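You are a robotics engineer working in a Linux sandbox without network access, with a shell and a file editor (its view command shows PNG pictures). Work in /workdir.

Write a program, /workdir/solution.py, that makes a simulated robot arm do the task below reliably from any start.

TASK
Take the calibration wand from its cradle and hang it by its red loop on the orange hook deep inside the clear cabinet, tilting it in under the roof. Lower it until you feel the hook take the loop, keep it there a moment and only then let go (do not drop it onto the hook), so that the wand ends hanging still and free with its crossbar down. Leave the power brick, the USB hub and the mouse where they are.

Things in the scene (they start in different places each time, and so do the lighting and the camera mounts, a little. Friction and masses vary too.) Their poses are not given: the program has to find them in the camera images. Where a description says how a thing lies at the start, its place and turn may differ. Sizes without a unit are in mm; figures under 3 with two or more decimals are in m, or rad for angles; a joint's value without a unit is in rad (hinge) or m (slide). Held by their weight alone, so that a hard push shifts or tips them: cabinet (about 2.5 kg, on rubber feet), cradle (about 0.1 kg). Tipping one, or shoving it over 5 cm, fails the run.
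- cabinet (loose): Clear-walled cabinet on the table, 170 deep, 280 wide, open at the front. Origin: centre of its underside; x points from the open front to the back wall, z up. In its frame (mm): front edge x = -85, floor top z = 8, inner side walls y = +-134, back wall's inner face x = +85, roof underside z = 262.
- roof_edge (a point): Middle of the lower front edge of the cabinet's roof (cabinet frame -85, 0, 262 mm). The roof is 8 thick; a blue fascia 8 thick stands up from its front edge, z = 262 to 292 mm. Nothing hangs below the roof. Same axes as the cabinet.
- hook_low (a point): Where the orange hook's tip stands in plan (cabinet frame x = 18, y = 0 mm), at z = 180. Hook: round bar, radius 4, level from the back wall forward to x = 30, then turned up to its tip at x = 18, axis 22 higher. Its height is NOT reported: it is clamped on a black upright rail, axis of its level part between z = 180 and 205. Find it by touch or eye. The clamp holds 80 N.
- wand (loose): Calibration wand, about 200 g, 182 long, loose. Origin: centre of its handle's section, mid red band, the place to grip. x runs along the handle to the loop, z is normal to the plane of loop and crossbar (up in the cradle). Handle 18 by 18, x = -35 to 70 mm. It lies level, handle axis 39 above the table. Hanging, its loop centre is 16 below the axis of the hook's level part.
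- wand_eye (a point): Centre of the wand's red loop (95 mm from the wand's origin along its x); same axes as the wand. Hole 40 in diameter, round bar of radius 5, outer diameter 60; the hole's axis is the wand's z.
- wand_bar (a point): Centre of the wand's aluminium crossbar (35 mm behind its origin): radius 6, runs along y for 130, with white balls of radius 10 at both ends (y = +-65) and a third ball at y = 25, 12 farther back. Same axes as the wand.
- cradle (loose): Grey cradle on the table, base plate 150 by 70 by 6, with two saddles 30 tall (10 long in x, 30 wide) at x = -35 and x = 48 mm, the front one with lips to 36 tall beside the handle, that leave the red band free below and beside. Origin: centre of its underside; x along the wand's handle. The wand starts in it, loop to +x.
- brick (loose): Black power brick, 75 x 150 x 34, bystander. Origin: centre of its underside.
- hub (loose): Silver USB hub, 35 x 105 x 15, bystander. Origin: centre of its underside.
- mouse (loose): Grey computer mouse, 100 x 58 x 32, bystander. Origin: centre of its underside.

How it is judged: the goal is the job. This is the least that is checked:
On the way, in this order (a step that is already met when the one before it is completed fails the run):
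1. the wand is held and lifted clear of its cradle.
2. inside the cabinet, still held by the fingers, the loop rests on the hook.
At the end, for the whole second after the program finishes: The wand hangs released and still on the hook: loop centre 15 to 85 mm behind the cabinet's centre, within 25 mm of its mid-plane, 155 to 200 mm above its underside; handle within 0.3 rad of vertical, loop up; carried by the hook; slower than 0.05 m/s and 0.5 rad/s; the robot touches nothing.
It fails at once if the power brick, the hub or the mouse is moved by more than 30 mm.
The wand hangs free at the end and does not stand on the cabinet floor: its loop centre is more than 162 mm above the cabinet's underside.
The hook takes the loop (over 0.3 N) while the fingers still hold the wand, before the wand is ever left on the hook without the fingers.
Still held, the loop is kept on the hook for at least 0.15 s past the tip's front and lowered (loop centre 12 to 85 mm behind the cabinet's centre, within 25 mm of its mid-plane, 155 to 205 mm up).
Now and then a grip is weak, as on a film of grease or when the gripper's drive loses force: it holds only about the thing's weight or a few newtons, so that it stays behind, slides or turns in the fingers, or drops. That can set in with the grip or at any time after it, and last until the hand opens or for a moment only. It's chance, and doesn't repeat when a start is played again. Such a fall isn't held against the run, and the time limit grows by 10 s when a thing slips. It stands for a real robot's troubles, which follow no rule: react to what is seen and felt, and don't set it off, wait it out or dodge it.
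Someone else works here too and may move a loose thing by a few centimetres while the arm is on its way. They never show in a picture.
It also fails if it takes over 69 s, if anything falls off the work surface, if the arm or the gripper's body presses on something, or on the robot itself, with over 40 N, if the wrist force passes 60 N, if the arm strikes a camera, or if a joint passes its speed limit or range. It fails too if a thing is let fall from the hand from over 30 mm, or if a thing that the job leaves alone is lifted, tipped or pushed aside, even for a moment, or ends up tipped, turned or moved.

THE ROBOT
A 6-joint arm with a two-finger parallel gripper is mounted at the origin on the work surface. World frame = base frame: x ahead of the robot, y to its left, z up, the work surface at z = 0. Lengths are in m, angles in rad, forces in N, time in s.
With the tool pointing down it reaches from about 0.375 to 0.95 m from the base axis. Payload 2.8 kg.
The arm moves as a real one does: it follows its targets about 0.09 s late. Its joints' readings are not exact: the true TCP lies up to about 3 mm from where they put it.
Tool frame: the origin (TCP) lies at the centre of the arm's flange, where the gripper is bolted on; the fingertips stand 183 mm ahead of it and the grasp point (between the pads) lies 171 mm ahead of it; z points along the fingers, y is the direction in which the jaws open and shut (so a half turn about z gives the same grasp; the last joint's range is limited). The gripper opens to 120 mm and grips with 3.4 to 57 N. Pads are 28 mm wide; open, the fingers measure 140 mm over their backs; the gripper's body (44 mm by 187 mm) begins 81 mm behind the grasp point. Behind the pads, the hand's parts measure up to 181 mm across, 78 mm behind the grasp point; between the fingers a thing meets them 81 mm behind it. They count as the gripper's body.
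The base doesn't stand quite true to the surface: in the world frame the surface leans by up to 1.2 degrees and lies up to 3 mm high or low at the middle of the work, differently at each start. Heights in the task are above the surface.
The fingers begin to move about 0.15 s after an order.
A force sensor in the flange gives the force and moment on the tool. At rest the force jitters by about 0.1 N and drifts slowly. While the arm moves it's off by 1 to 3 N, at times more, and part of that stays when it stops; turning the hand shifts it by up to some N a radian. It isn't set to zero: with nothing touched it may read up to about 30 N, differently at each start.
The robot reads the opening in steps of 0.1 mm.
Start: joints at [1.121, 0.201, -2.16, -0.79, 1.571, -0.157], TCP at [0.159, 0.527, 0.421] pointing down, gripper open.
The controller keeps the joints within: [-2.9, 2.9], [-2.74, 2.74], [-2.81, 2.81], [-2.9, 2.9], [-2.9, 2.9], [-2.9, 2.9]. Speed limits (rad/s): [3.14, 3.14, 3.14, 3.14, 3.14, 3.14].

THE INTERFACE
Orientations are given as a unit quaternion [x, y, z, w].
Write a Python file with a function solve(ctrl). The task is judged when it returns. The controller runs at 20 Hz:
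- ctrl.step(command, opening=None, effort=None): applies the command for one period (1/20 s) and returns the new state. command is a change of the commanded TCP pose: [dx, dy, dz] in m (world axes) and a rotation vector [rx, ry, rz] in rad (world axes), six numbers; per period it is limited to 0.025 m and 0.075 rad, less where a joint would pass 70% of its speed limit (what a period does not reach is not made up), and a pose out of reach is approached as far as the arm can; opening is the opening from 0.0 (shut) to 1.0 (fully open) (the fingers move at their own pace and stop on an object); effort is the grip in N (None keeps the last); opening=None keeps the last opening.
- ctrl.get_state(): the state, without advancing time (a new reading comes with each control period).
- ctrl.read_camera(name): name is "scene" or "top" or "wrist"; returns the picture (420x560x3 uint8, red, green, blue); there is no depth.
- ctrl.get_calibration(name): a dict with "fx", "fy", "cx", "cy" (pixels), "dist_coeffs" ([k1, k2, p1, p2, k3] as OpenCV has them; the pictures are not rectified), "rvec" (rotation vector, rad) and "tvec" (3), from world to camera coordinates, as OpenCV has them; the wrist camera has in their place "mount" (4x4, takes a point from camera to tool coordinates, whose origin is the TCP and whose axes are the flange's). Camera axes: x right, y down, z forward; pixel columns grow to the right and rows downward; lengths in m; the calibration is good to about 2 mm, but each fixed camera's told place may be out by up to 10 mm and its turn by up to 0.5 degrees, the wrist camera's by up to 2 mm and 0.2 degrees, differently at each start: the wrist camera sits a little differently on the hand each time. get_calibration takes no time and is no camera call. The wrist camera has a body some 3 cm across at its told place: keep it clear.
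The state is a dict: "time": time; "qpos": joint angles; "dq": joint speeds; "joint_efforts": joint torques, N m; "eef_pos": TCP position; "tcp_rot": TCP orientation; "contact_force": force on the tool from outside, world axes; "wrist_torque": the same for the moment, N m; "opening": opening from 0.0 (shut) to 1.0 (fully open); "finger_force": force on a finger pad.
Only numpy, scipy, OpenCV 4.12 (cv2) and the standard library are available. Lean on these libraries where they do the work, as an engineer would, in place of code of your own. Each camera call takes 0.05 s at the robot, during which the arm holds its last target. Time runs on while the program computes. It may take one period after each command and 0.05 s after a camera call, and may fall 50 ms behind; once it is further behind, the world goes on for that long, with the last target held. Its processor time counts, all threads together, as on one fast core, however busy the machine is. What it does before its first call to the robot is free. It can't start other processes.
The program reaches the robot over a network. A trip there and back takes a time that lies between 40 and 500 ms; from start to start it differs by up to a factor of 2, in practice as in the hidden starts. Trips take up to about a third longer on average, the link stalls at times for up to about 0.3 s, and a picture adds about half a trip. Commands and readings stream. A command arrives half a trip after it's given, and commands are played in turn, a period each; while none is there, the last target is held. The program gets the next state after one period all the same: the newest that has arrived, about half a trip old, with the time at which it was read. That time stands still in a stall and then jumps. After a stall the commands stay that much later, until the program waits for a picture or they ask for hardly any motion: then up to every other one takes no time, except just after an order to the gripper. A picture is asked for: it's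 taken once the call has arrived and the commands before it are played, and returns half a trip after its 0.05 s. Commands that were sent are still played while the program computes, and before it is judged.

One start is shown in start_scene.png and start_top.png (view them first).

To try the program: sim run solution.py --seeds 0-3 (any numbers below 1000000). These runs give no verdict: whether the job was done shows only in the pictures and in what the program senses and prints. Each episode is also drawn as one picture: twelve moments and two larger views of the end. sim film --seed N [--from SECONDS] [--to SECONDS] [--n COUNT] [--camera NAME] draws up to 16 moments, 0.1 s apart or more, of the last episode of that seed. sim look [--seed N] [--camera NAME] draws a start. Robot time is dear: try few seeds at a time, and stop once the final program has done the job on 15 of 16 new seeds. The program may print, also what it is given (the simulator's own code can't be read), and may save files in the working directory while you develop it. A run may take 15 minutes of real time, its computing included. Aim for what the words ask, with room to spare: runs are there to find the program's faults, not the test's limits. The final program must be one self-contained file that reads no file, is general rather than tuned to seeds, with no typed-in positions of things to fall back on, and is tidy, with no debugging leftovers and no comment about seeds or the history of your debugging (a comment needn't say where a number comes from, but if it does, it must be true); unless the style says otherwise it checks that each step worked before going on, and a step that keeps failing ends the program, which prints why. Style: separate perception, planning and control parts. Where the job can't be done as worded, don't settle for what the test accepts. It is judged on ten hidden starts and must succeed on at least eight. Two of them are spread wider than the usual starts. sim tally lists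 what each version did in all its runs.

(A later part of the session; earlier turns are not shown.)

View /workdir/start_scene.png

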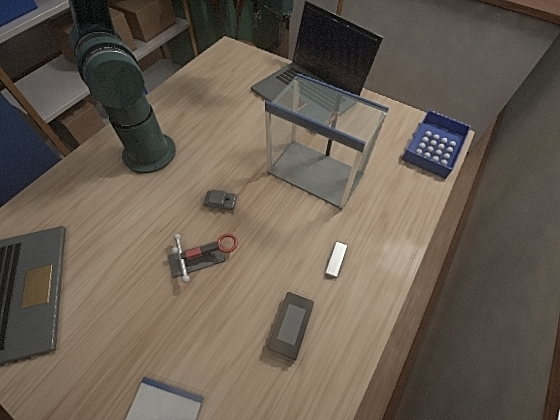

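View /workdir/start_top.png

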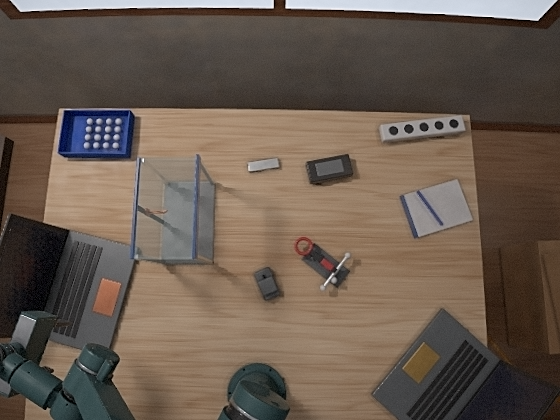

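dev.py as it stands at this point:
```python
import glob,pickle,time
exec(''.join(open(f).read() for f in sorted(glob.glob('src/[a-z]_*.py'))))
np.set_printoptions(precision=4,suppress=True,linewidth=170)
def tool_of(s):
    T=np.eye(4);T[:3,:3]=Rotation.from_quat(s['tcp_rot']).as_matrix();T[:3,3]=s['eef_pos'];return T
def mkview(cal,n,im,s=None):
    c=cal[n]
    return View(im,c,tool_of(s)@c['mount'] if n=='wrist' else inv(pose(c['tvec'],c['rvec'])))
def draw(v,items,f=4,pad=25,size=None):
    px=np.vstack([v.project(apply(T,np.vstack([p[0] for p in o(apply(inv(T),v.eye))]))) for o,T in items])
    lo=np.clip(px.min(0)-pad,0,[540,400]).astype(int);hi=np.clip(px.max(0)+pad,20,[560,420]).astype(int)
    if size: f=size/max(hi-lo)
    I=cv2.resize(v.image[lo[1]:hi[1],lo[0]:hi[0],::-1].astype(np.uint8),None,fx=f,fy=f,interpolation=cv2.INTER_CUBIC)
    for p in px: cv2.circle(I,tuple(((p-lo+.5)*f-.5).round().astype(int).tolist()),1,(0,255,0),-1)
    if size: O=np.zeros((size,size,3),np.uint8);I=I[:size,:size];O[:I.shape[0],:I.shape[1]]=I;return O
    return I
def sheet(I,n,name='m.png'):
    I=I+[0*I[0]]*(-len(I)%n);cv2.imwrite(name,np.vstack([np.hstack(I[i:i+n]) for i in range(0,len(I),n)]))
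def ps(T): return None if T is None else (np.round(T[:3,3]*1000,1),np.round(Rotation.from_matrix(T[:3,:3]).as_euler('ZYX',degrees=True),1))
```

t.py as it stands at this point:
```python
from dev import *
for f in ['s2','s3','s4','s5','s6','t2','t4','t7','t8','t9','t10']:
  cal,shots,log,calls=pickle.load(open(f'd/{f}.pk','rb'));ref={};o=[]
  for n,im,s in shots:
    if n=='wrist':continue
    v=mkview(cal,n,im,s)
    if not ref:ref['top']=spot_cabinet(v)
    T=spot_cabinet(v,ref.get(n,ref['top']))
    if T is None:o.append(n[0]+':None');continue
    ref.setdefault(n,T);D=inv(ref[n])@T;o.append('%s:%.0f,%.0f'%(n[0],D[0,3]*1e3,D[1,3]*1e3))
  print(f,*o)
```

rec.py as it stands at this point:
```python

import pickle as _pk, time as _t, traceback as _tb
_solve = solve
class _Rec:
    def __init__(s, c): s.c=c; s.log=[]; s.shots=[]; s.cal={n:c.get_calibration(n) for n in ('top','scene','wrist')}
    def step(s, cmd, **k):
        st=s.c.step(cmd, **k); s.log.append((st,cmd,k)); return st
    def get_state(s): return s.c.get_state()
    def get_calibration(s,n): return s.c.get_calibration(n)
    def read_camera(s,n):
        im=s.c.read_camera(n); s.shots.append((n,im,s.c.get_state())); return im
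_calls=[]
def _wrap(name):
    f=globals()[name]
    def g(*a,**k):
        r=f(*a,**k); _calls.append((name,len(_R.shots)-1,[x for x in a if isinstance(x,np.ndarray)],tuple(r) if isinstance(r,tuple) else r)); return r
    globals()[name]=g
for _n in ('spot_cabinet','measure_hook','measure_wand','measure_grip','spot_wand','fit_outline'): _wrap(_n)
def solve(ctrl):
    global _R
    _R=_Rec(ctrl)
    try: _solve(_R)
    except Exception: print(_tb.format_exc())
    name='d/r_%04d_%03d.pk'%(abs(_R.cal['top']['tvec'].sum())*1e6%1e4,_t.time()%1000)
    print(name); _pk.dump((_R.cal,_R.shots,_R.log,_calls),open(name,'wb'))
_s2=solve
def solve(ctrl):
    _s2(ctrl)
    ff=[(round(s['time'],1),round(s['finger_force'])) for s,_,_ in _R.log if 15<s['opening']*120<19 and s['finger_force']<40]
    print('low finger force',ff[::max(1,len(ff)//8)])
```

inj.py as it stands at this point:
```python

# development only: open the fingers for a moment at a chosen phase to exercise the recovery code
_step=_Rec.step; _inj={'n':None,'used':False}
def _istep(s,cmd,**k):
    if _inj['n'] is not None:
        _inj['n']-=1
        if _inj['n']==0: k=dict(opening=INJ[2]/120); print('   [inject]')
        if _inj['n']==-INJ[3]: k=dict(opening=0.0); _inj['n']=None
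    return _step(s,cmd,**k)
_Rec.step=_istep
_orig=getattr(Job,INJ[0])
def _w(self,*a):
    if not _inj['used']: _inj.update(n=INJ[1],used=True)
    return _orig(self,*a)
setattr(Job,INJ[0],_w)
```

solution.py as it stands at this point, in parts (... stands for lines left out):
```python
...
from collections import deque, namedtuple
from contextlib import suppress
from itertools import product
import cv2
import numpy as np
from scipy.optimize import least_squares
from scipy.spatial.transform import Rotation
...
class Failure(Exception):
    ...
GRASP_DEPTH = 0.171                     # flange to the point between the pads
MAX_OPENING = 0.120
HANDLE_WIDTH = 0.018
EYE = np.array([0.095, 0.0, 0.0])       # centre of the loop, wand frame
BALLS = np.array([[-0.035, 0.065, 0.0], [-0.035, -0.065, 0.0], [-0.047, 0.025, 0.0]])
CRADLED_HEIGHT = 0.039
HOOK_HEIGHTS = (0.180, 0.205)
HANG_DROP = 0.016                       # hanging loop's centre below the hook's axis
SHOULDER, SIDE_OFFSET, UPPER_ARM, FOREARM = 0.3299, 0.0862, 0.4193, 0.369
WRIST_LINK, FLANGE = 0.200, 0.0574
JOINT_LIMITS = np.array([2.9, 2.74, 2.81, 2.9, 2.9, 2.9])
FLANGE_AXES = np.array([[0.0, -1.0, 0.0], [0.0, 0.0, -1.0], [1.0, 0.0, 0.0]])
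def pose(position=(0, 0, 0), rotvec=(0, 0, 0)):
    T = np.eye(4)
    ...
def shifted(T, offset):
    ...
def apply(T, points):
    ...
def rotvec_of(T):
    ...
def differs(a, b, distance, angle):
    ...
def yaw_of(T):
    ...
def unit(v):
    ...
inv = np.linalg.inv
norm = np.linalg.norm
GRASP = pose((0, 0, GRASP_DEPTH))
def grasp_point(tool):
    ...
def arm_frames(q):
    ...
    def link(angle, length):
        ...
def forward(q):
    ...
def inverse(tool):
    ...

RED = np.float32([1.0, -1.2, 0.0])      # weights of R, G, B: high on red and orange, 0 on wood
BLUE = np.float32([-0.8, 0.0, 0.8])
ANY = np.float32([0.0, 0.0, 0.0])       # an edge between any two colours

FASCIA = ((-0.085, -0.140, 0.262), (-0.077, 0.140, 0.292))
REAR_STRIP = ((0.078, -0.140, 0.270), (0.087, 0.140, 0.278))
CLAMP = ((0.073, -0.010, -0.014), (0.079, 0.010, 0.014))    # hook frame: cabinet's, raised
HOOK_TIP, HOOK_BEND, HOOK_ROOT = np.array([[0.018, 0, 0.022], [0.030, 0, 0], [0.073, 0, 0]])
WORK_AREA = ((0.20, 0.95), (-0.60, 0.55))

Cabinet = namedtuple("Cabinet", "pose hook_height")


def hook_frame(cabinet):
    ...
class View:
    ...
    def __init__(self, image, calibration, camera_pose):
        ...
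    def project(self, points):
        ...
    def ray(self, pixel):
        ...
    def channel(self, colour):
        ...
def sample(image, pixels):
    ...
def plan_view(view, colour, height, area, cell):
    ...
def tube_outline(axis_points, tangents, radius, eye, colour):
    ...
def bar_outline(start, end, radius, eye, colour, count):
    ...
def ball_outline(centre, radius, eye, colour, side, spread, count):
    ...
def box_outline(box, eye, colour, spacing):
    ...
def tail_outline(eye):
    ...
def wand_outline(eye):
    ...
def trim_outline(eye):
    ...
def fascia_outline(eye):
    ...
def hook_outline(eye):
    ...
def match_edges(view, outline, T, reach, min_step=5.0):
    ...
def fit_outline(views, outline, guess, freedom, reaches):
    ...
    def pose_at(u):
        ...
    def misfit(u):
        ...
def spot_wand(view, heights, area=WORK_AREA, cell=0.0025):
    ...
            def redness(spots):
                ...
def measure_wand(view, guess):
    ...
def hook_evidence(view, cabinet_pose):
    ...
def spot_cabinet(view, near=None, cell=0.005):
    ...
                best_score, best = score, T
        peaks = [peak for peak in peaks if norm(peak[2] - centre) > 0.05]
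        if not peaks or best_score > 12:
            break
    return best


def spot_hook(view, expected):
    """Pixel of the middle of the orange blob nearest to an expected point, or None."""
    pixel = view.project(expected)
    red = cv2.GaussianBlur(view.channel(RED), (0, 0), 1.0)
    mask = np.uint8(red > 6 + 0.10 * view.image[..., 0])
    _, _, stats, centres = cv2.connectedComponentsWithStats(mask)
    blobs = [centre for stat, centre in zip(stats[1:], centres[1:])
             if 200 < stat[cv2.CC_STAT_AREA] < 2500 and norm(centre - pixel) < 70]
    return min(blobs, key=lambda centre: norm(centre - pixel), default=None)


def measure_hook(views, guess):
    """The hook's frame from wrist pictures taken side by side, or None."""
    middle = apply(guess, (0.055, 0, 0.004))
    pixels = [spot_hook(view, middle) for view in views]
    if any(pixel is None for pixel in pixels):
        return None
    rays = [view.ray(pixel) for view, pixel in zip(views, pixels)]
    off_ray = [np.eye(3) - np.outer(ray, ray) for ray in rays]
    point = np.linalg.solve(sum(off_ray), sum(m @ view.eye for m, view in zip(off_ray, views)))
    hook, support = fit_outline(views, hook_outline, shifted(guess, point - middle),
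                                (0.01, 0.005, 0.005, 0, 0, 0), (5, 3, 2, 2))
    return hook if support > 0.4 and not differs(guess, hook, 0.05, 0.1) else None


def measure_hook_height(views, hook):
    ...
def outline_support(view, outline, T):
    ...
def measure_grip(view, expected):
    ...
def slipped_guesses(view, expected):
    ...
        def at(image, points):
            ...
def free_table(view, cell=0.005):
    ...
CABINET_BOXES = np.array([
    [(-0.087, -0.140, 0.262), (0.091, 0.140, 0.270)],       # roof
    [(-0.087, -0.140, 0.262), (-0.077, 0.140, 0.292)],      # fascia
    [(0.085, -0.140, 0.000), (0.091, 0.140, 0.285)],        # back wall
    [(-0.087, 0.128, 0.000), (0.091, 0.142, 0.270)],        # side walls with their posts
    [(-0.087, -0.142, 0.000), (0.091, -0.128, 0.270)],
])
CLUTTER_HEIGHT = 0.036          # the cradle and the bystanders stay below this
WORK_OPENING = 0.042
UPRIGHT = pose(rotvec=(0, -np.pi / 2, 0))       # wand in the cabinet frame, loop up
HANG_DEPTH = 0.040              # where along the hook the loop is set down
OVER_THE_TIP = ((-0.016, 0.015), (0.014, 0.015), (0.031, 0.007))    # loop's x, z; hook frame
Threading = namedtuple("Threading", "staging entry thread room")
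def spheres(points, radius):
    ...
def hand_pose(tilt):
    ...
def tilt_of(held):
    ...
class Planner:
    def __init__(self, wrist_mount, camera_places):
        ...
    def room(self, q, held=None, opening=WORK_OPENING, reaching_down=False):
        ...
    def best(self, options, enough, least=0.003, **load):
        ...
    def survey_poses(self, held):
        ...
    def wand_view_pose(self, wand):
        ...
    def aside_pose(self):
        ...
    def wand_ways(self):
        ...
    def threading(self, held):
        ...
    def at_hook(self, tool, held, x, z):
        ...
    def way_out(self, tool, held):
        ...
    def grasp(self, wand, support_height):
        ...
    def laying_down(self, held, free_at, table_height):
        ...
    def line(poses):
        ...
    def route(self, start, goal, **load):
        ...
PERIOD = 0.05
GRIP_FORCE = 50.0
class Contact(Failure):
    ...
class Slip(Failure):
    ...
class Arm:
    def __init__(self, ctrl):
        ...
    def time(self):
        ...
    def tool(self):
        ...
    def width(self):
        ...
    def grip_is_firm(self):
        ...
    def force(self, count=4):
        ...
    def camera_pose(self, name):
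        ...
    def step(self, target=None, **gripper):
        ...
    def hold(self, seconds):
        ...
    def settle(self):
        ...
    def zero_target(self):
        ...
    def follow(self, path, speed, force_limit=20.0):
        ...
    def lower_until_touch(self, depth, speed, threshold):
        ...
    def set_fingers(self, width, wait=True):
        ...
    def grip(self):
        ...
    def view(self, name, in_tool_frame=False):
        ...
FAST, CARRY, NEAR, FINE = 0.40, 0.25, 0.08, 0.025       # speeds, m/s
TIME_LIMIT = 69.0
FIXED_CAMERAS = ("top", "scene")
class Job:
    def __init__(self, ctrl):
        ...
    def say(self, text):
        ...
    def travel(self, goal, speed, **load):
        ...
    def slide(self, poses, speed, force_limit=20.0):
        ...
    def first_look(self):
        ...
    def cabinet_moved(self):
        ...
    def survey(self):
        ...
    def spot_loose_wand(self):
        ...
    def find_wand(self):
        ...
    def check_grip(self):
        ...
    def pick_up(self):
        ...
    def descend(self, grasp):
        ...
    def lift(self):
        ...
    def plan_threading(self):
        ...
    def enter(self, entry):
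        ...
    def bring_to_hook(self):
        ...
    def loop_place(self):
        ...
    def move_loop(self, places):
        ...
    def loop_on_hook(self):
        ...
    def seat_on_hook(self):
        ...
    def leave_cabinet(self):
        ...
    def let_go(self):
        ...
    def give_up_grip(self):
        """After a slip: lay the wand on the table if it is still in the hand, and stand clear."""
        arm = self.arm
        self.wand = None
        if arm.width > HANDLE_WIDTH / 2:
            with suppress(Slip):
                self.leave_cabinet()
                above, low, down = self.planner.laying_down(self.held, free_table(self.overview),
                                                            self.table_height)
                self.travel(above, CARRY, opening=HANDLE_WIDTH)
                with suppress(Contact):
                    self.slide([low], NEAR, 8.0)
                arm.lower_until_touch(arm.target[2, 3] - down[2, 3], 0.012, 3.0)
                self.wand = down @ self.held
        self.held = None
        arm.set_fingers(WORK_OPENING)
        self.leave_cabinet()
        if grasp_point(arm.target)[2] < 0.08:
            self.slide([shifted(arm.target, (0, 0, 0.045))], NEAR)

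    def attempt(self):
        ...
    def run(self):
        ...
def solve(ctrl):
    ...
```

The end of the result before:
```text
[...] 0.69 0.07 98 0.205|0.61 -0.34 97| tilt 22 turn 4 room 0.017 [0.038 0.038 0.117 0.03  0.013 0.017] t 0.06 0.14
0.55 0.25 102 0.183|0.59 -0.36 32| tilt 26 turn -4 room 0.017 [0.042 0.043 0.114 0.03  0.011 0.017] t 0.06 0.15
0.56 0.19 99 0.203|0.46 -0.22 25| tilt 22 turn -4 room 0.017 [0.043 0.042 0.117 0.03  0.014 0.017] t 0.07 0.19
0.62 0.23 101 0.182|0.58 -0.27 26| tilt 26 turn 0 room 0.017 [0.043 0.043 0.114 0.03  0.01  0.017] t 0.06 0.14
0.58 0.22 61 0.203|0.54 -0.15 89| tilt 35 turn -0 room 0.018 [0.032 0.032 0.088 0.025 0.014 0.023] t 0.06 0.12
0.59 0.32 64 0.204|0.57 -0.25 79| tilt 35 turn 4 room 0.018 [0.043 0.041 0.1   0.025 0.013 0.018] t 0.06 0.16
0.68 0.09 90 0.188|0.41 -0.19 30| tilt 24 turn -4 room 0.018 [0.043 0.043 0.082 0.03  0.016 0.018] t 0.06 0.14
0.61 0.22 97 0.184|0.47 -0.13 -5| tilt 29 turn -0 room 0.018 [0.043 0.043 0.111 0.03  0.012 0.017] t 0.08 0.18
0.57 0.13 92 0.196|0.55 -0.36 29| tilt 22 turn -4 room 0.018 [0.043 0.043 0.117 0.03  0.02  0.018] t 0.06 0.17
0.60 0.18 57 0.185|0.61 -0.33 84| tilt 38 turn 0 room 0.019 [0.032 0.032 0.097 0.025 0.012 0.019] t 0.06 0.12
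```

```bash
cd /workdir; cat >> rec.py <<'E'
_lg=Job.let_go
def _lg2(self):
    print('   loop at release',(self.loop_place()*1000).round(1),'tilt',round(np.degrees(tilt_of(self.held))),'room',round(self.planner.threading(self.held).room*1000))
    _lg(self)
    W=[c for c in _calls if c[0]=='fit_outline'][-1][3][0]
    print('   loop at end    ',(apply(inv(hook_frame(self.planner.cabinet))@W,EYE)*1000).round(1),'support',[round(c[3][1],2) for c in _calls if c[0]=='fit_outline'][-1])
Job.let_go=_lg2
E
sed -i "s/'bring_to_hook',66,19.5,2/'enter',8,19.5,2/" build.sh; sh build.sh; sim run trial.py --seeds 8,11,12;  sim run inj_slide.py --seeds 10
```

```text
seed 8: ran (48.18 s, 0.4 s of it while the program computed)
  peaks (forces smoothed over 0.04 s; joint_speed as a share of its limit): {'wrist_N': 7.91, 'joint_speed': 0.44}; upsets: ['cabinet was moved 16 mm at 21.0 s']
  printed:
      7.6 s  hook found 201 mm up
     16.0 s  wand lifted
     22.3 s  the cabinet has moved
     27.6 s  hook found 201 mm up
     41.7 s  the hook has taken the loop (9.1 N)
       loop at release [ 42.3  -1.4 -14.5] tilt 33 room 24
     46.8 s  the wand hangs still (it moves by 0.7 mm)
       loop at end     [ 44.4  -0.8 -15.6] support 0.92
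    d/r_0001_916.pk
    low finger force []
seed 11: ran (36.05 s, 0.34 s of it while the program computed)
  peaks (forces smoothed over 0.04 s; joint_speed as a share of its limit): {'wrist_N': 5.66, 'joint_speed': 0.37}
  printed:
      7.3 s  hook found 182 mm up
     14.9 s  wand lifted
     26.5 s  the wand has slipped by 1 mm and 0.04 rad
     29.7 s  the hook has taken the loop (8.9 N)
       loop at release [ 40.4   0.1 -13.7] tilt 30 room 18
     34.7 s  the wand hangs still (it moves by 0.4 mm)
       loop at end     [ 35.7  -0.1 -15. ] support 0.95
    d/r_4551_911.pk
    low finger force [(30.0, 1)]
seed 12: ran (36.24 s, 0.29 s of it while the program computed)
  peaks (forces smoothed over 0.04 s; joint_speed as a share of its limit): {'wrist_N': 5.66, 'joint_speed': 0.35}
  printed:
      7.3 s  hook found 187 mm up
     15.3 s  wand lifted
     29.9 s  the hook has taken the loop (8.0 N)
       loop at release [ 40.5   0.4 -13.7] tilt 33 room 19
     34.9 s  the wand hangs still (it moves by 0.8 mm)
       loop at end     [ 44.2  -0.5 -15.2] support 0.9
    d/r_2490_911.pk
    low finger force []
seed 8 drawn, picture: /workdir/pics/film_20_8.png
seed 11 drawn, picture: /workdir/pics/film_20_11.png
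seed 12 drawn, picture: /workdir/pics/film_20_12.png
3 run
seed 10: ran (68.15 s, 0.62 s of it while the program computed)
  peaks (forces smoothed over 0.04 s; joint_speed as a share of its limit): {'wrist_N': 22.43, 'joint_speed': 0.44}
  printed:
      7.5 s  hook found 192 mm up
     15.8 s  wand lifted
       [inject]
     20.0 s  the wand has dropped out of the fingers; taking it anew
     30.1 s  wand lifted
     30.1 s  there is no room to hang the wand as it sits in the hand; taking it anew
     46.8 s  wand lifted
     61.9 s  the hook has taken the loop (7.6 N)
       loop at release [ 40.2  -0.  -14. ] tilt 33 room 25
     66.8 s  the wand hangs still (it moves by 0.5 mm)
       loop at end     [ 43.6   0.2 -15. ] support 0.94
    d/r_9943_953.pk
    low finger force [(19.8, 0), (20.3, 0), (36.8, 0), (45.4, 7), (62.1, 2)]
seed 10 drawn, picture: /workdir/pics/film_21_10.png
1 run
```

View /workdir/pics/film_21_10.png

```bash
cd /workdir; cat > t.py <<'E'
from dev import *
cal,shots,log,calls=pickle.load(open('d/r_9943_953.pk','rb'))
for s,c,k in log[::2]:
    if 25.5<s['time']<47:print('%.2f'%s['time'],(grasp_point(tool_of(s))*1000).round(1),s['contact_force'].round(1),'%.1f %.1f'%(s['opening']*120,s['finger_force']),k or '')
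I=[]
for f in ['r_0001_916','r_4551_911','r_2490_911']:
  cal,shots,log,calls=pickle.load(open(f'd/{f}.pk','rb'))
  for name,k,a,r in [c for c in calls if c[0]=='measure_hook'][-1:]:
    print([round(c[3][1],2) for c in calls if c[0]=='fit_outline' and c[1]==k and shots[k][0]!='x'][-2:])
    for j in [j for j in range(k+1) if shots[j][0]=='wrist'][-2:]:
        I.append(draw(mkview(cal,*shots[j]),[(hook_outline,r)],size=500,pad=30))
sheet(I,3)
E
python3 t.py
```

View /workdir/m.png

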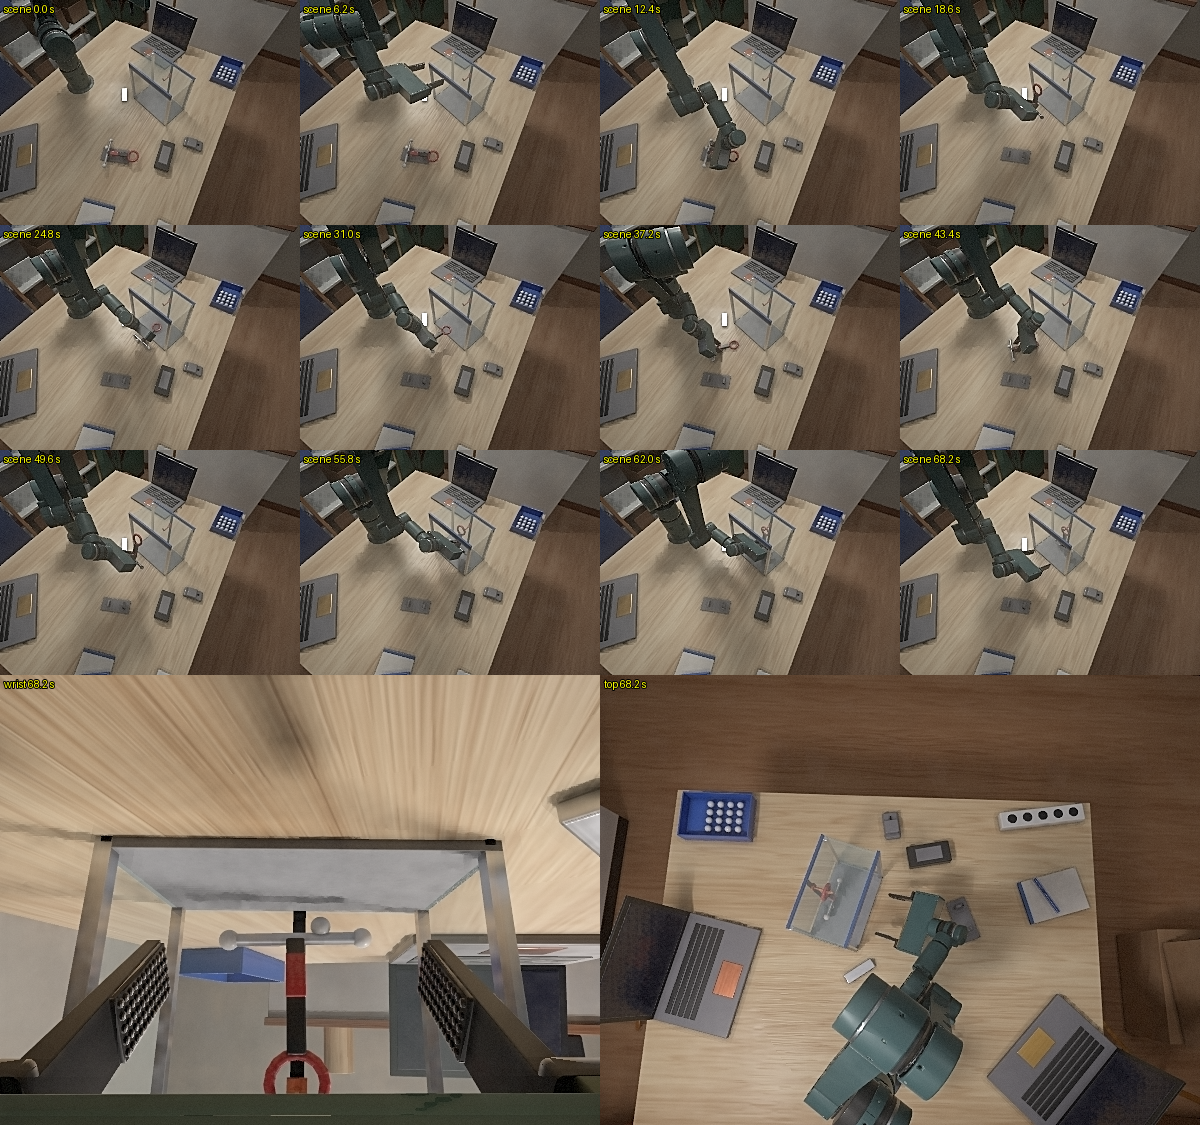

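```text
25.56 [512.   20.5  69.6] [ 8.4 23.6 13.9] 42.0 0.0 
25.68 [511.7  20.6  64.3] [ 7.8 24.4 14.4] 42.0 0.0 
25.77 [511.7  20.7  60.5] [ 8.2 23.4 14.6] 42.0 0.0 
25.87 [511.7  20.7  56.4] [ 8.8 24.4 14.5] 42.0 0.0 
25.98 [511.6  20.7  52. ] [ 8.4 24.2 14.6] 42.0 0.0 
26.07 [511.6  20.7  48.3] [ 8.3 24.7 15. ] 42.0 0.0 
26.15 [511.7  20.7  45. ] [ 9.3 23.7 14.5] 42.0 0.0 
26.27 [511.5  20.7  40.5] [ 8.2 23.5 14.3] 42.0 0.0 
26.27 [511.5  20.7  40.5] [ 8.2 23.5 14.3] 42.0 0.0 
26.48 [511.4  20.7  37.4] [ 8.4 23.7 14.5] 42.0 0.0 
26.57 [511.5  20.7  37.5] [ 9.3 23.7 14.4] 42.0 0.0 
26.66 [511.6  20.8  37.6] [ 9.1 24.1 14.6] 42.0 0.0 
26.77 [511.6  20.8  37.6] [ 8.9 23.6 14.3] 42.0 0.0 
26.86 [511.7  20.8  37.4] [ 8.2 24.1 14.3] 42.0 0.0 
26.98 [511.4  20.9  36.4] [ 8.  23.9 14.3] 42.0 0.0 
27.07 [511.8  20.7  36. ] [ 7.8 23.8 14.3] 42.0 0.0 
27.17 [511.7  20.8  35.4] [ 8.3 24.4 15. ] 42.0 0.0 
27.27 [511.6  20.8  34.7] [ 8.1 24.2 14.8] 42.0 0.0 
27.37 [511.6  20.8  34.1] [ 8.1 24.1 14.7] 42.0 0.0 
27.47 [511.6  20.8  33.5] [ 8.2 24.6 14.8] 42.0 0.0 
27.57 [511.6  20.8  32.9] [ 8.5 23.6 14.7] 42.0 0.0 
27.67 [511.6  20.8  32.3] [ 8.1 24.  14.7] 42.0 0.0 
27.77 [511.6  20.8  31.7] [ 8.5 23.6 14.8] 42.0 0.0 
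27.87 [511.6  20.8  31.1] [ 8.6 23.6 14.9] 42.0 0.0 
27.93 [511.5  20.8  30.7] [ 9.  24.  14.4] 42.0 0.0 
27.93 [511.5  20.8  30.7] [ 9.  24.  14.4] 42.0 0.0 
28.16 [511.5  20.8  30.7] [ 8.5 23.9 14.9] 42.0 0.0 
28.26 [511.5  20.8  30.7] [ 8.8 23.8 14.8] 42.0 0.0 
28.36 [511.5  20.8  30.7] [ 8.7 23.7 14.8] 42.0 0.0 
28.47 [511.5  20.8  30.7] [ 8.7 23.9 14.8] 42.0 0.0 
28.57 [511.5  20.8  30.7] [ 8.9 24.2 14.6] 42.0 0.0 
28.67 [511.5  20.8  30.7] [ 8.7 24.  14.8] 42.0 0.0 
28.76 [511.5  20.8  30.7] [ 8.7 23.9 14.8] 42.0 0.0 
28.87 [511.5  20.8  30.7] [ 8.7 24.3 14.9] 37.4 0.0 
28.97 [511.6  20.8  30.8] [ 8.1 24.  15. ] 17.6 50.0 
29.07 [511.5  20.8  30.8] [ 8.1 23.9 15.1] 17.6 50.0 
29.15 [511.5  20.8  30.8] [ 8.1 23.6 15.4] 17.6 50.0 
29.25 [511.6  20.8  30.8] [ 8.1 23.8 15.3] 17.6 50.0 
29.37 [511.6  20.8  30.8] [ 8.2 23.6 15.4] 17.6 50.0 
29.48 [511.5  20.8  30.8] [ 8.5 23.8 15.8] 17.6 50.0 
29.57 [511.5  20.7  30.8] [ 8.8 24.7 12.7] 17.6 50.0 
29.68 [513.   19.8  35.9] [ 8.1 23.8 10.6] 17.6 50.0 
29.77 [514.4  19.3  44.6] [ 7.8 23.3 12.3] 17.6 50.0 
29.88 [513.6  19.6  50.5] [ 8.2 24.  12.9] 17.6 50.0 
29.97 [512.7  19.9  51.2] [ 8.2 24.2 12.7] 17.6 50.0 
30.06 [511.9  20.2  50.7] [ 8.2 23.8 12.4] 17.6 50.0 
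30.17 [511.8  20.2  50.7] [ 8.3 23.7 12.4] 17.6 50.0 
30.26 [511.7  20.3  50.7] [ 8.4 23.5 12.3] 17.6 50.0 
30.38 [511.6  20.5  50.7] [ 8.6 24.  12.6] 17.6 50.0 
30.47 [510.7  20.7  50.6] [ 8.4 24.1 11.8] 17.6 50.0 
30.57 [509.   17.3  54.2] [ 9.3 24.4 11.5] 17.6 50.0 
30.68 [505.4   4.1  61.9] [ 9.1 25.5 12.3] 17.6 50.0 
30.77 [499.  -14.8  72.8] [ 9.  24.1 13.2] 17.6 50.0 
30.88 [490.3 -35.1  84.7] [ 9.3 22.8 12.6] 17.6 50.0 
30.98 [479.8 -55.   96.2] [ 8.8 23.9 12.6] 17.6 50.0 
31.07 [468.8 -72.4 106.4] [ 8.5 24.8 11.4] 17.6 50.0 
31.17 [455.3 -90.6 117.1] [ 9.4 25.  11.2] 17.6 50.0 
31.27 [ 439.  -109.3  128.2] [ 8.8 22.9 12. ] 17.6 50.0 
31.37 [ 423.9 -124.2  137.1] [10.5 25.4 12.1] 17.6 50.0 
31.48 [ 404.5 -140.3  146.9] [ 7.5 23.5 13.7] 17.6 50.0 
31.57 [ 387.7 -152.2  154.4] [ 7.  21.9 11.8] 17.6 50.0 
31.66 [ 373.3 -161.1  160.1] [ 8.  23.3 12.9] 17.6 50.0 
31.76 [ 363.4 -166.6  163.6] [ 8.  23.2 12.8] 17.6 50.0 
31.87 [ 359.6 -169.   164.3] [ 8.9 23.1 12.6] 17.6 50.0 
31.98 [ 359.1 -169.4  164. ] [ 8.9 23.  12.4] 17.6 50.0 
32.06 [ 359.  -169.5  164. ] [ 8.7 23.1 11.8] 17.6 50.0 
32.17 [ 359.  -169.5  164. ] [ 8.9 22.8 12.1] 17.6 50.0 
32.25 [ 358.9 -169.5  163.9] [ 8.8 22.9 11.7] 17.6 50.0 
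32.38 [ 358.8 -169.8  163.9] [ 8.5 22.9 12.2] 17.6 50.0 
32.48 [ 358.8 -169.8  161.7] [ 7.5 23.5 11.9] 17.6 50.0 
32.58 [ 361.1 -169.7  156.8] [ 7.5 21.9 13.7] 17.6 50.0 
32.67 [ 363.2 -166.9  149.1] [ 8.1 23.1 13.1] 17.6 50.0 
32.68 [ 363.4 -166.7  148.5] [ 7.5 23.  12.9] 17.6 50.0 
32.86 [ 368.4 -162.2  136. ] [ 8.5 22.4 12.8] 17.6 50.0 
32.98 [ 371.1 -160.   131.6] [ 9.1 22.7 14.2] 17.6 50.0 
33.08 [ 373.2 -157.2  124.6] [ 7.8 23.1 12.5] 17.6 50.0 
33.17 [ 375.5 -154.1  117.2] [ 7.  22.1 13. ] 17.6 50.0 
33.26 [ 377.  -151.1  110.9] [ 7.4 22.7 13. ] 17.6 50.0 
33.38 [ 378.8 -146.4  102.1] [ 6.4 23.6 12.8] 17.6 50.0 
33.48 [ 381.7 -143.9   95.2] [ 8.1 23.  13.2] 17.6 50.0 
33.57 [ 384.4 -141.6   88.8] [ 8.7 22.5 12.3] 17.6 50.0 
33.67 [ 387.3 -138.9   81.8] [ 8.1 22.3 13.1] 17.6 50.0 
33.77 [ 390.1 -136.3   74.9] [ 8.1 22.7 13. ] 17.6 50.0 
33.86 [ 392.8 -133.9   68.5] [ 8.6 22.5 12.9] 17.6 50.0 
33.97 [ 395.8 -131.1   60.8] [ 7.6 22.3 13.1] 17.6 50.0 
34.05 [ 398.1 -128.9   55. ] [ 8. 22. 13.] 17.6 50.0 
34.17 [ 401.6 -125.6   46.2] [ 8.1 22.8 13. ] 17.6 50.0 
34.27 [ 403.9 -123.3   40.1] [ 7.8 22.3 12.8] 17.6 50.0 
34.38 [ 406.3 -121.5   36.4] [ 7.8 22.6 12.4] 17.6 50.0 
34.48 [ 407.5 -121.2   36.4] [ 7.5 22.  12.6] 17.6 50.0 
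34.55 [ 407.9 -121.1   36.7] [ 7.6 21.5 12.1] 17.6 50.0 
34.67 [ 408.2 -120.9   36.8] [ 7.7 22.1 12.1] 17.6 50.0 
34.76 [ 408.4 -120.9   36.8] [ 8.  22.2 12.3] 17.6 50.0 
34.88 [ 408.9 -121.1   37.1] [ 7.7 21.7 12.6] 17.6 50.0 
34.96 [ 408.9 -121.3   36.2] [ 7.7 22.7 12.7] 17.6 50.0 
35.07 [ 408.8 -121.2   34.6] [ 7.4 22.6 12.8] 17.6 50.0 
35.17 [ 408.7 -121.1   33.2] [ 7.3 22.6 13. ] 17.6 50.0 
35.27 [ 408.7 -121.1   31.9] [ 8.  22.4 13. ] 17.6 50.0 
35.38 [ 408.7 -121.1   30.7] [ 7.6 23.  13.1] 17.6 50.0 
35.45 [ 408.7 -121.1   29.8] [ 7.3 22.4 13.2] 17.6 50.0 
35.57 [ 408.7 -121.1   28.4] [ 8.4 22.3 13.6] 17.6 50.0 
35.67 [ 408.7 -121.1   27.2] [ 8.3 23.  12.9] 17.6 50.0 
35.77 [ 408.8 -121.1   26.1] [ 7.8 23.  16.3] 17.6 50.0 
35.88 [ 408.9 -121.2   25.6] [ 3.5 22.1 25.7] 17.6 50.1 
35.98 [ 409.  -121.3   25.3] [-1.4 22.2 34. ] 17.6 50.3 
36.08 [ 409.  -121.3   25.3] [-2.2 22.3 35.2] 17.6 50.3 
36.17 [ 409.  -121.3   25.3] [-2.1 22.2 35.4] 17.6 50.3 
36.27 [ 409.  -121.3   25.3] [-2.3 22.2 35. ] 17.6 50.3 
36.35 [ 409.  -121.3   25.3] [-2.1 22.1 35.3] 17.6 50.3 
36.47 [ 409.  -121.3   25.3] [-2.5 22.  35.1] 17.6 50.3 
36.57 [ 409.  -121.3   25.3] [-2.3 22.1 35. ] 17.6 50.3 
36.67 [ 409.  -121.3   25.3] [-2.2 22.4 35.2] 17.6 50.3 
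36.77 [ 409.1 -121.2   24.8] [ 7.7 23.1 16.4] 18.7 0.0 
36.87 [ 409.7 -121.7   24.4] [ 8.4 22.4 16.1] 35.5 0.0 
36.97 [ 409.5 -121.6   24.1] [ 8.2 22.6 15.2] 41.2 0.0 
37.07 [ 409.5 -121.5   24.1] [ 7.7 22.9 14.5] 41.9 0.0 
37.17 [ 409.5 -121.5   24.1] [ 7.8 23.1 14.9] 42.0 0.0 
37.27 [ 409.1 -121.2   23.5] [ 7.6 23.3 14.7] 42.0 0.0 
37.36 [ 408.9 -121.2   24.4] [ 8.1 23.6 13.4] 42.0 0.0 
37.47 [ 410.3 -122.2   33.4] [ 8.6 22.3 14.4] 42.0 0.0 
37.58 [ 410.5 -122.3   42.7] [ 7.8 22.4 13.9] 42.0 0.0 
37.67 [ 410.5 -122.4   50.2] [ 8.7 22.4 13.3] 42.0 0.0 
37.76 [ 410.6 -122.4   57.6] [ 7.7 24.2 14. ] 42.0 0.0 
37.88 [ 410.7 -122.5   65.6] [ 8.5 22.2 14.6] 42.0 0.0 {'opening': 1.0, 'effort': 50.0}
37.98 [ 410.  -121.9   68.2] [ 7.9 23.8 13.4] 42.0 0.0 
38.02 [ 409.6 -121.6   68.2] [ 7.7 23.1 13.1] 42.0 0.0 
38.17 [ 409.  -121.1   67.9] [ 7.8 22.8 13.5] 51.6 0.0 
38.25 [ 408.6 -120.7   67.6] [ 8.1 22.2 13.8] 70.7 0.0 
38.35 [ 406.8 -118.9   66.5] [ 8.4 22.9 14.3] 98.7 0.0 
38.48 [ 408.1 -117.4   65.3] [ 6.8 22.6 14.1] 118.2 0.0 
38.57 [ 411.3 -116.2   65.5] [ 7.3 21.8 14.2] 119.7 0.0 
38.65 [ 415.4 -114.5   67.9] [ 6.7 22.6 13.3] 120.0 0.0 
38.77 [ 422.4 -111.    76.8] [ 7.9 22.2 12.7] 120.0 0.0 
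38.87 [ 428.2 -106.9   89.3] [ 7.6 21.8 14.3] 120.0 0.0 
38.98 [ 433.9 -101.5  107. ] [ 6.8 24.2 14.5] 120.0 0.0 
39.06 [437.7 -97.1 120.4] [ 6.8 21.9 14.2] 120.0 0.0 
39.17 [441.4 -91.4 130.8] [ 6.8 23.  15.7] 120.0 0.0 
39.27 [443.1 -88.4 131. ] [ 5.7 22.5 15.2] 120.0 0.0 
39.37 [442.5 -86.8 121.4] [ 8.4 23.4 13.8] 120.0 0.0 
39.47 [443.2 -86.9 111.9] [ 7.4 22.3 14.3] 120.0 0.0 
39.58 [443.8 -87.5 106.2] [ 7.8 22.2 13.9] 120.0 0.0 
39.67 [444.6 -87.8 105.4] [ 6.7 21.7 14. ] 120.0 0.0 
39.77 [445.1 -88.  105.7] [ 7.  22.1 13.9] 120.0 0.0 
40.19 [446.6 -88.5 106. ] [ 7.2 22.3 13.8] 120.0 0.0 {'opening': 0.35000000000000003, 'effort': 50.0}
40.29 [446.6 -88.5 106. ] [ 7.3 22.  13.9] 120.0 0.0 
40.39 [446.7 -88.5 106. ] [ 7.3 21.9 14. ] 120.0 0.0 
40.49 [446.6 -88.9 105.9] [ 7.5 22.3 14.3] 102.4 0.0 
40.60 [445.4 -91.1 104.8] [ 7.5 23.3 15.3] 72.8 0.0 
40.68 [442.1 -96.  101.7] [ 7.7 22.2 17.1] 50.4 0.0 
40.79 [ 430.6 -105.4   92.1] [ 7.2 22.6 15.4] 42.9 0.0 
40.90 [ 417.6 -115.7   82. ] [ 7.2 20.9 14.3] 42.0 0.0 
41.00 [ 409.3 -122.2   76.1] [ 6.5 21.6 13.6] 42.0 0.0 
41.09 [ 405.8 -124.9   73.9] [ 7.3 22.  14.5] 42.0 0.0 
41.19 [ 404.9 -125.7   73.8] [ 6.8 21.5 14.3] 42.0 0.0 
41.30 [ 404.4 -125.8   73.6] [ 7.  22.  14.3] 42.0 0.0 
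41.60 [ 404.  -125.7   73.4] [ 7.1 21.8 14.1] 42.0 0.0 
41.71 [ 403.8 -126.2   73.4] [ 7.5 21.7 14.2] 42.0 0.0 
41.80 [ 403.8 -126.4   73.4] [ 7.5 21.8 14. ] 42.0 0.0 
41.90 [ 402.7 -126.3   71.4] [ 7.1 21.8 14.4] 42.0 0.0 
42.01 [ 402.6 -126.4   67. ] [ 7.6 21.6 14.8] 42.0 0.0 
42.11 [ 402.4 -126.3   62.7] [ 7.6 21.9 14.3] 42.0 0.0 
42.18 [ 402.7 -126.4   59.8] [ 7.3 22.2 14.5] 42.0 0.0 
42.31 [ 402.5 -126.3   54.7] [ 7.5 21.7 13.9] 42.0 0.0 
42.41 [ 403.3 -126.6   51. ] [ 6.7 21.6 15. ] 42.0 0.0 
42.51 [ 403.3 -126.6   47.1] [ 7.1 22.2 15.2] 42.0 0.0 
42.61 [ 403.4 -126.6   43.1] [ 7.3 22.2 14. ] 42.0 0.0 
42.70 [ 403.5 -126.6   39.5] [ 6.8 21.5 14.5] 42.0 0.0 
42.81 [ 403.2 -126.5   35.6] [ 7.6 22.4 14.4] 42.0 0.0 
42.91 [ 403.1 -126.5   34.2] [ 7.  21.5 14.3] 42.0 0.0 
43.00 [ 403.5 -126.6   34.3] [ 7.1 21.9 15.4] 42.0 0.0 
43.11 [ 403.4 -126.7   34.3] [ 7.1 22.3 15.1] 42.0 0.0 
43.20 [ 403.4 -126.7   34.4] [ 7.4 22.  15. ] 42.0 0.0 
43.28 [ 403.7 -126.8   34.4] [ 6.9 21.8 15.2] 42.0 0.0 
43.41 [ 403.3 -126.7   33.3] [ 7.3 21.8 14.7] 42.0 0.0 
43.51 [ 403.2 -126.6   32.7] [ 7.  21.9 14.7] 42.0 0.0 
43.61 [ 403.4 -126.7   32. ] [ 6.9 21.4 14.7] 42.0 0.0 
43.70 [ 403.7 -126.8   31.6] [ 7.8 21.1 14. ] 42.0 0.0 
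43.81 [ 403.5 -126.7   30.9] [ 8.2 21.6 14.2] 42.0 0.0 
43.91 [ 403.4 -126.7   30.2] [ 7.7 21.7 14.2] 42.0 0.0 
43.99 [ 403.3 -126.7   29.7] [ 7.8 21.6 14.3] 42.0 0.0 
44.08 [ 403.1 -126.6   29.1] [ 7.5 21.8 14.6] 42.0 0.0 
44.21 [ 403.7 -126.8   28.5] [ 7.4 21.6 15.5] 42.0 0.0 
44.30 [ 403.6 -126.8   27.9] [ 6.9 21.9 15. ] 42.0 0.0 
44.41 [ 403.4 -126.7   27.5] [ 7.2 21.7 14.4] 42.0 0.0 
44.50 [ 403.5 -126.8   27.6] [ 7.3 21.8 14.3] 42.0 0.0 
44.59 [ 403.5 -126.7   27.6] [ 7.2 21.9 14.6] 42.0 0.0 
44.70 [ 403.5 -126.7   27.6] [ 7.  22.  14.5] 42.0 0.0 
44.81 [ 403.5 -126.7   27.6] [ 7.5 22.2 14.7] 42.0 0.0 
44.91 [ 403.5 -126.7   27.6] [ 7.1 21.8 14.4] 42.0 0.0 
45.00 [ 403.5 -126.7   27.6] [ 7.3 21.8 14.2] 42.0 0.0 
45.10 [ 403.5 -126.7   27.6] [ 7.  22.2 14.4] 42.0 0.0 
45.20 [ 403.5 -126.7   27.6] [ 7.4 22.1 14.3] 42.0 0.0 
45.31 [ 403.5 -126.7   27.6] [ 7.4 22.  14.5] 37.4 0.0 
45.39 [ 403.5 -126.8   27.6] [ 9.  20.1 12.8] 17.9 6.9 
45.50 [ 403.5 -126.8   27.6] [ 7.6 21.6 14.4] 17.5 50.0 
45.61 [ 403.5 -126.8   27.6] [ 7.7 21.5 14.1] 17.5 50.0 
45.71 [ 403.5 -126.8   27.6] [ 7.6 21.7 14.2] 17.5 50.0 
45.80 [ 403.5 -126.8   27.6] [ 7.5 21.6 14.5] 17.5 50.0 
45.90 [ 403.5 -126.8   27.6] [ 7.4 21.4 14.4] 17.5 50.0 
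46.00 [ 403.5 -126.8   27.6] [ 7.7 20.8 13.6] 17.5 50.0 
46.11 [ 403.9 -126.2   31.8] [ 6.8 22.1 10.9] 17.5 50.0 
46.21 [ 406.4 -126.9   41. ] [ 7.1 21.3 12.1] 17.5 50.0 
46.31 [ 406.4 -127.    47. ] [ 7.6 21.7 13.3] 17.5 50.0 
46.40 [ 405.  -126.6   47.9] [ 7.9 21.5 12.6] 17.5 50.0 
46.51 [ 404.  -126.4   47.5] [ 7.3 21.6 12.2] 17.5 50.0 
46.78 [ 403.7 -126.5   47.5] [ 7.8 22.  11.9] 17.5 50.0 
46.91 [ 403.6 -126.5   47.5] [ 7.6 22.2 12.1] 17.5 50.0 
[np.float64(0.98), np.float64(0.5)]
[np.float64(0.62), np.float64(0.34)]
[np.float64(0.67), np.float64(0.39)]
```

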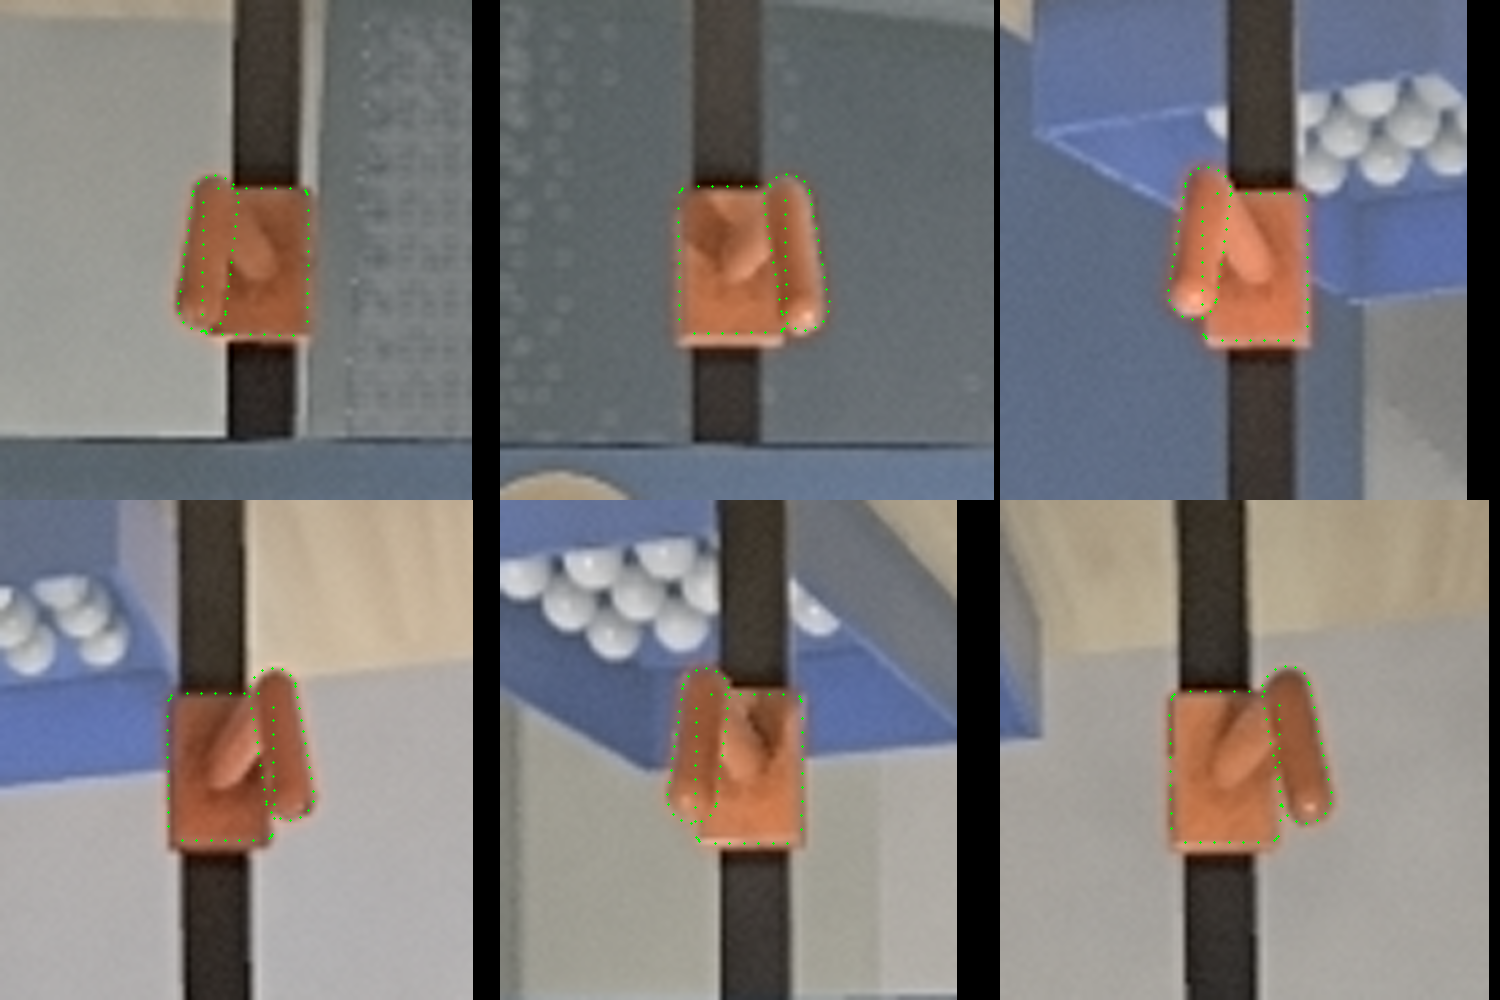

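```bash
cd /workdir; python3 - <<'E'
s=open('src/b_perc.py').read()
a=s.index("def spot_hook");b=s.index("def measure_hook(")
s=s[:a]+'''def spot_hook(view, expected):
    """Pixel of the middle of the orange patch near an expected point, or None."""
    red = view.channel(RED)
    pixels = np.dstack(np.meshgrid(*map(np.arange, red.shape[::-1])))
    nearness = np.exp(-0.5 * (norm(pixels - view.project(expected), axis=2) / 40) ** 2)
    response = (cv2.blur(red, (15, 21)) - cv2.blur(red, (61, 61))) * nearness
    _, strength, _, peak = cv2.minMaxLoc(response)
    if strength < 8:
        return None
    window = (abs(pixels - peak) < (22, 26)).all(2)
    low, high = np.percentile(red[window], (20, 90))
    return pixels[window & (red > (low + high) / 2)].mean(0)


'''+s[b:]
s=s.replace("support > 0.4 and not differs(guess, hook","support > 0.35 and not differs(guess, hook")
s=s.replace("CLAMP = ((0.073, -0.010, -0.014), (0.079, 0.010, 0.014))","CLAMP = ((0.073, -0.010, -0.014), (0.081, 0.010, 0.014))")
s=s.replace("HOOK_TIP, HOOK_BEND, HOOK_ROOT = np.array([[0.018, 0, 0.022], [0.030, 0, 0], [0.073, 0, 0]])","HOOK_TIP, HOOK_BEND = np.array([[0.018, 0, 0.022], [0.030, 0, 0]])")
open('src/b_perc.py','w').write(s)
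s=open('src/e_task.py').read()
s=s.replace("down[2, 3], 0.012, 3.0)","down[2, 3], 0.008, 3.0)")
open('src/e_task.py','w').write(s)
E
cat > t.py <<'E'
from dev import *
for f in sorted(glob.glob('d/r_????_9??.pk')):
  cal,shots,log,calls=pickle.load(open(f,'rb'))
  for name,k,a,r in [c for c in calls if c[0]=='measure_hook']:
    V=[mkview(cal,*shots[j]) for j in [j for j in range(k+1) if shots[j][0]=='wrist'][-2:]]
    t=time.time();o=[measure_hook(V,shifted(a[0],d)) for d in[(0,0,0),(.015,0,.012),(-.015,.01,-.012)]]
    print(f,[None if T is None else ((inv(r)@T)[:3,3]*1000).round(1) for T in o],round((time.time()-t)/3,3))
E
python3 t.py
sed -i "s/k=dict(opening=INJ\[2\]\/120)/k=dict(opening=INJ[2]\/120) if INJ[2] else dict(effort=3.4)/" inj.py
cat > build.sh <<'E'
cat src/[a-z]_*.py > solution.py; cat solution.py rec.py > trial.py
mk(){ (cat trial.py; echo "INJ=$2"; cat inj.py) > $1; }
mk inj_weak.py "('bring_to_hook',10,0,2)"
mk inj_slide.py "('enter',60,18.6,1)"
mk inj_in.py "('seat_on_hook',45,18.6,1)"
E
sh build.sh; sim run inj_weak.py --seeds 13; sim run inj_slide.py --seeds 14; sim run inj_in.py --seeds 15
```

```text
d/r_0001_916.pk [array([-1.3,  0.2,  0.2]), array([-1.5,  0.2,  0.3]), array([-1.3,  0.2,  0.2])] 0.057
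d/r_0001_916.pk [array([-1.2,  0.1, -0. ]), array([-1.2,  0.1, -0. ]), array([-1.2,  0.1, -0. ])] 0.051
d/r_2490_911.pk [array([-0.1, -0. , -0.2]), array([-0.1, -0. , -0.2]), array([-0.1, -0. , -0.2])] 0.048
d/r_4551_911.pk [array([-0.5,  0. , -0.1]), array([-0.5,  0. , -0.1]), array([-0.5,  0. , -0.1])] 0.041
d/r_9943_953.pk [array([-0.5,  0. , -0.1]), array([-0.3,  0. , -0.1]), array([-0.6,  0.1, -0. ])] 0.04
seed 13: ran (45.34 s, 0.43 s of it while the program computed)
  peaks (forces smoothed over 0.04 s; joint_speed as a share of its limit): {'wrist_N': 5.4, 'joint_speed': 0.43}; upsets: ['cabinet was moved 32 mm at 9.0 s']
  printed:
      7.5 s  hook found 181 mm up
     15.9 s  wand lifted
       [inject]
     18.7 s  the wand has slipped by 3 mm and 0.16 rad
     20.4 s  the cabinet has moved
     24.6 s  hook found 181 mm up
     38.5 s  the wand has slipped by 1 mm and 0.02 rad
     38.8 s  the hook has taken the loop (6.5 N)
       loop at release [ 40.4  -0.5 -12.6] tilt 25 room 8
     44.0 s  the wand hangs still (it moves by 0.3 mm)
       loop at end     [ 35.6   0.2 -14.6] support 0.92
    d/r_9173_016.pk
    low finger force [(16.5, 3), (19.1, 3), (22.0, 3), (25.3, 3), (28.1, 3), (30.8, 3), (33.5, 3), (36.1, 3)]
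seed 13 drawn, picture: /workdir/pics/film_22_13.png
1 run
seed 14: ran (38.73 s, 0.51 s of it while the program computed)
  peaks (forces smoothed over 0.04 s; joint_speed as a share of its limit): {'wrist_N': 2.96, 'joint_speed': 0.42}
  printed:
      7.3 s  hook found 194 mm up
     15.5 s  wand lifted
       [inject]
     23.3 s  the wand has slipped by 9 mm and 0.03 rad
     31.9 s  the wand has slipped by 5 mm and 0.01 rad
     32.2 s  the hook has taken the loop (3.5 N)
       loop at release [ 40.1   0.1 -14.3] tilt 23 room 23
     37.4 s  the wand hangs still (it moves by 0.4 mm)
       loop at end     [ 33.3  -0.1 -14.9] support 0.91
    d/r_9060_040.pk
    low finger force [(22.4, 3), (24.2, 22), (25.4, 22), (26.4, 22), (27.4, 22), (28.7, 22), (29.6, 22), (30.6, 22), (31.7, 22)]
seed 14 drawn, picture: /workdir/pics/film_23_14.png
1 run
seed 15: ran (35.94 s, 0.42 s of it while the program computed)
  peaks (forces smoothed over 0.04 s; joint_speed as a share of its limit): {'wrist_N': 6.04, 'joint_speed': 0.36}
  printed:
      7.3 s  hook found 196 mm up
     15.2 s  wand lifted
       [inject]
     26.2 s  the wand has slipped by 11 mm and 0.08 rad
     29.6 s  the hook has taken the loop (8.1 N)
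       loop at release [ 40.3   0.3 -14.5] tilt 28 room 23
     34.6 s  the wand hangs still (it moves by 0.8 mm)
       loop at end     [ 38.9  -0.  -14.8] support 0.96
    d/r_2596_063.pk
    low finger force [(24.9, 17), (24.9, 0), (29.9, 0)]
seed 15 drawn, picture: /workdir/pics/film_24_15.png
1 run
```

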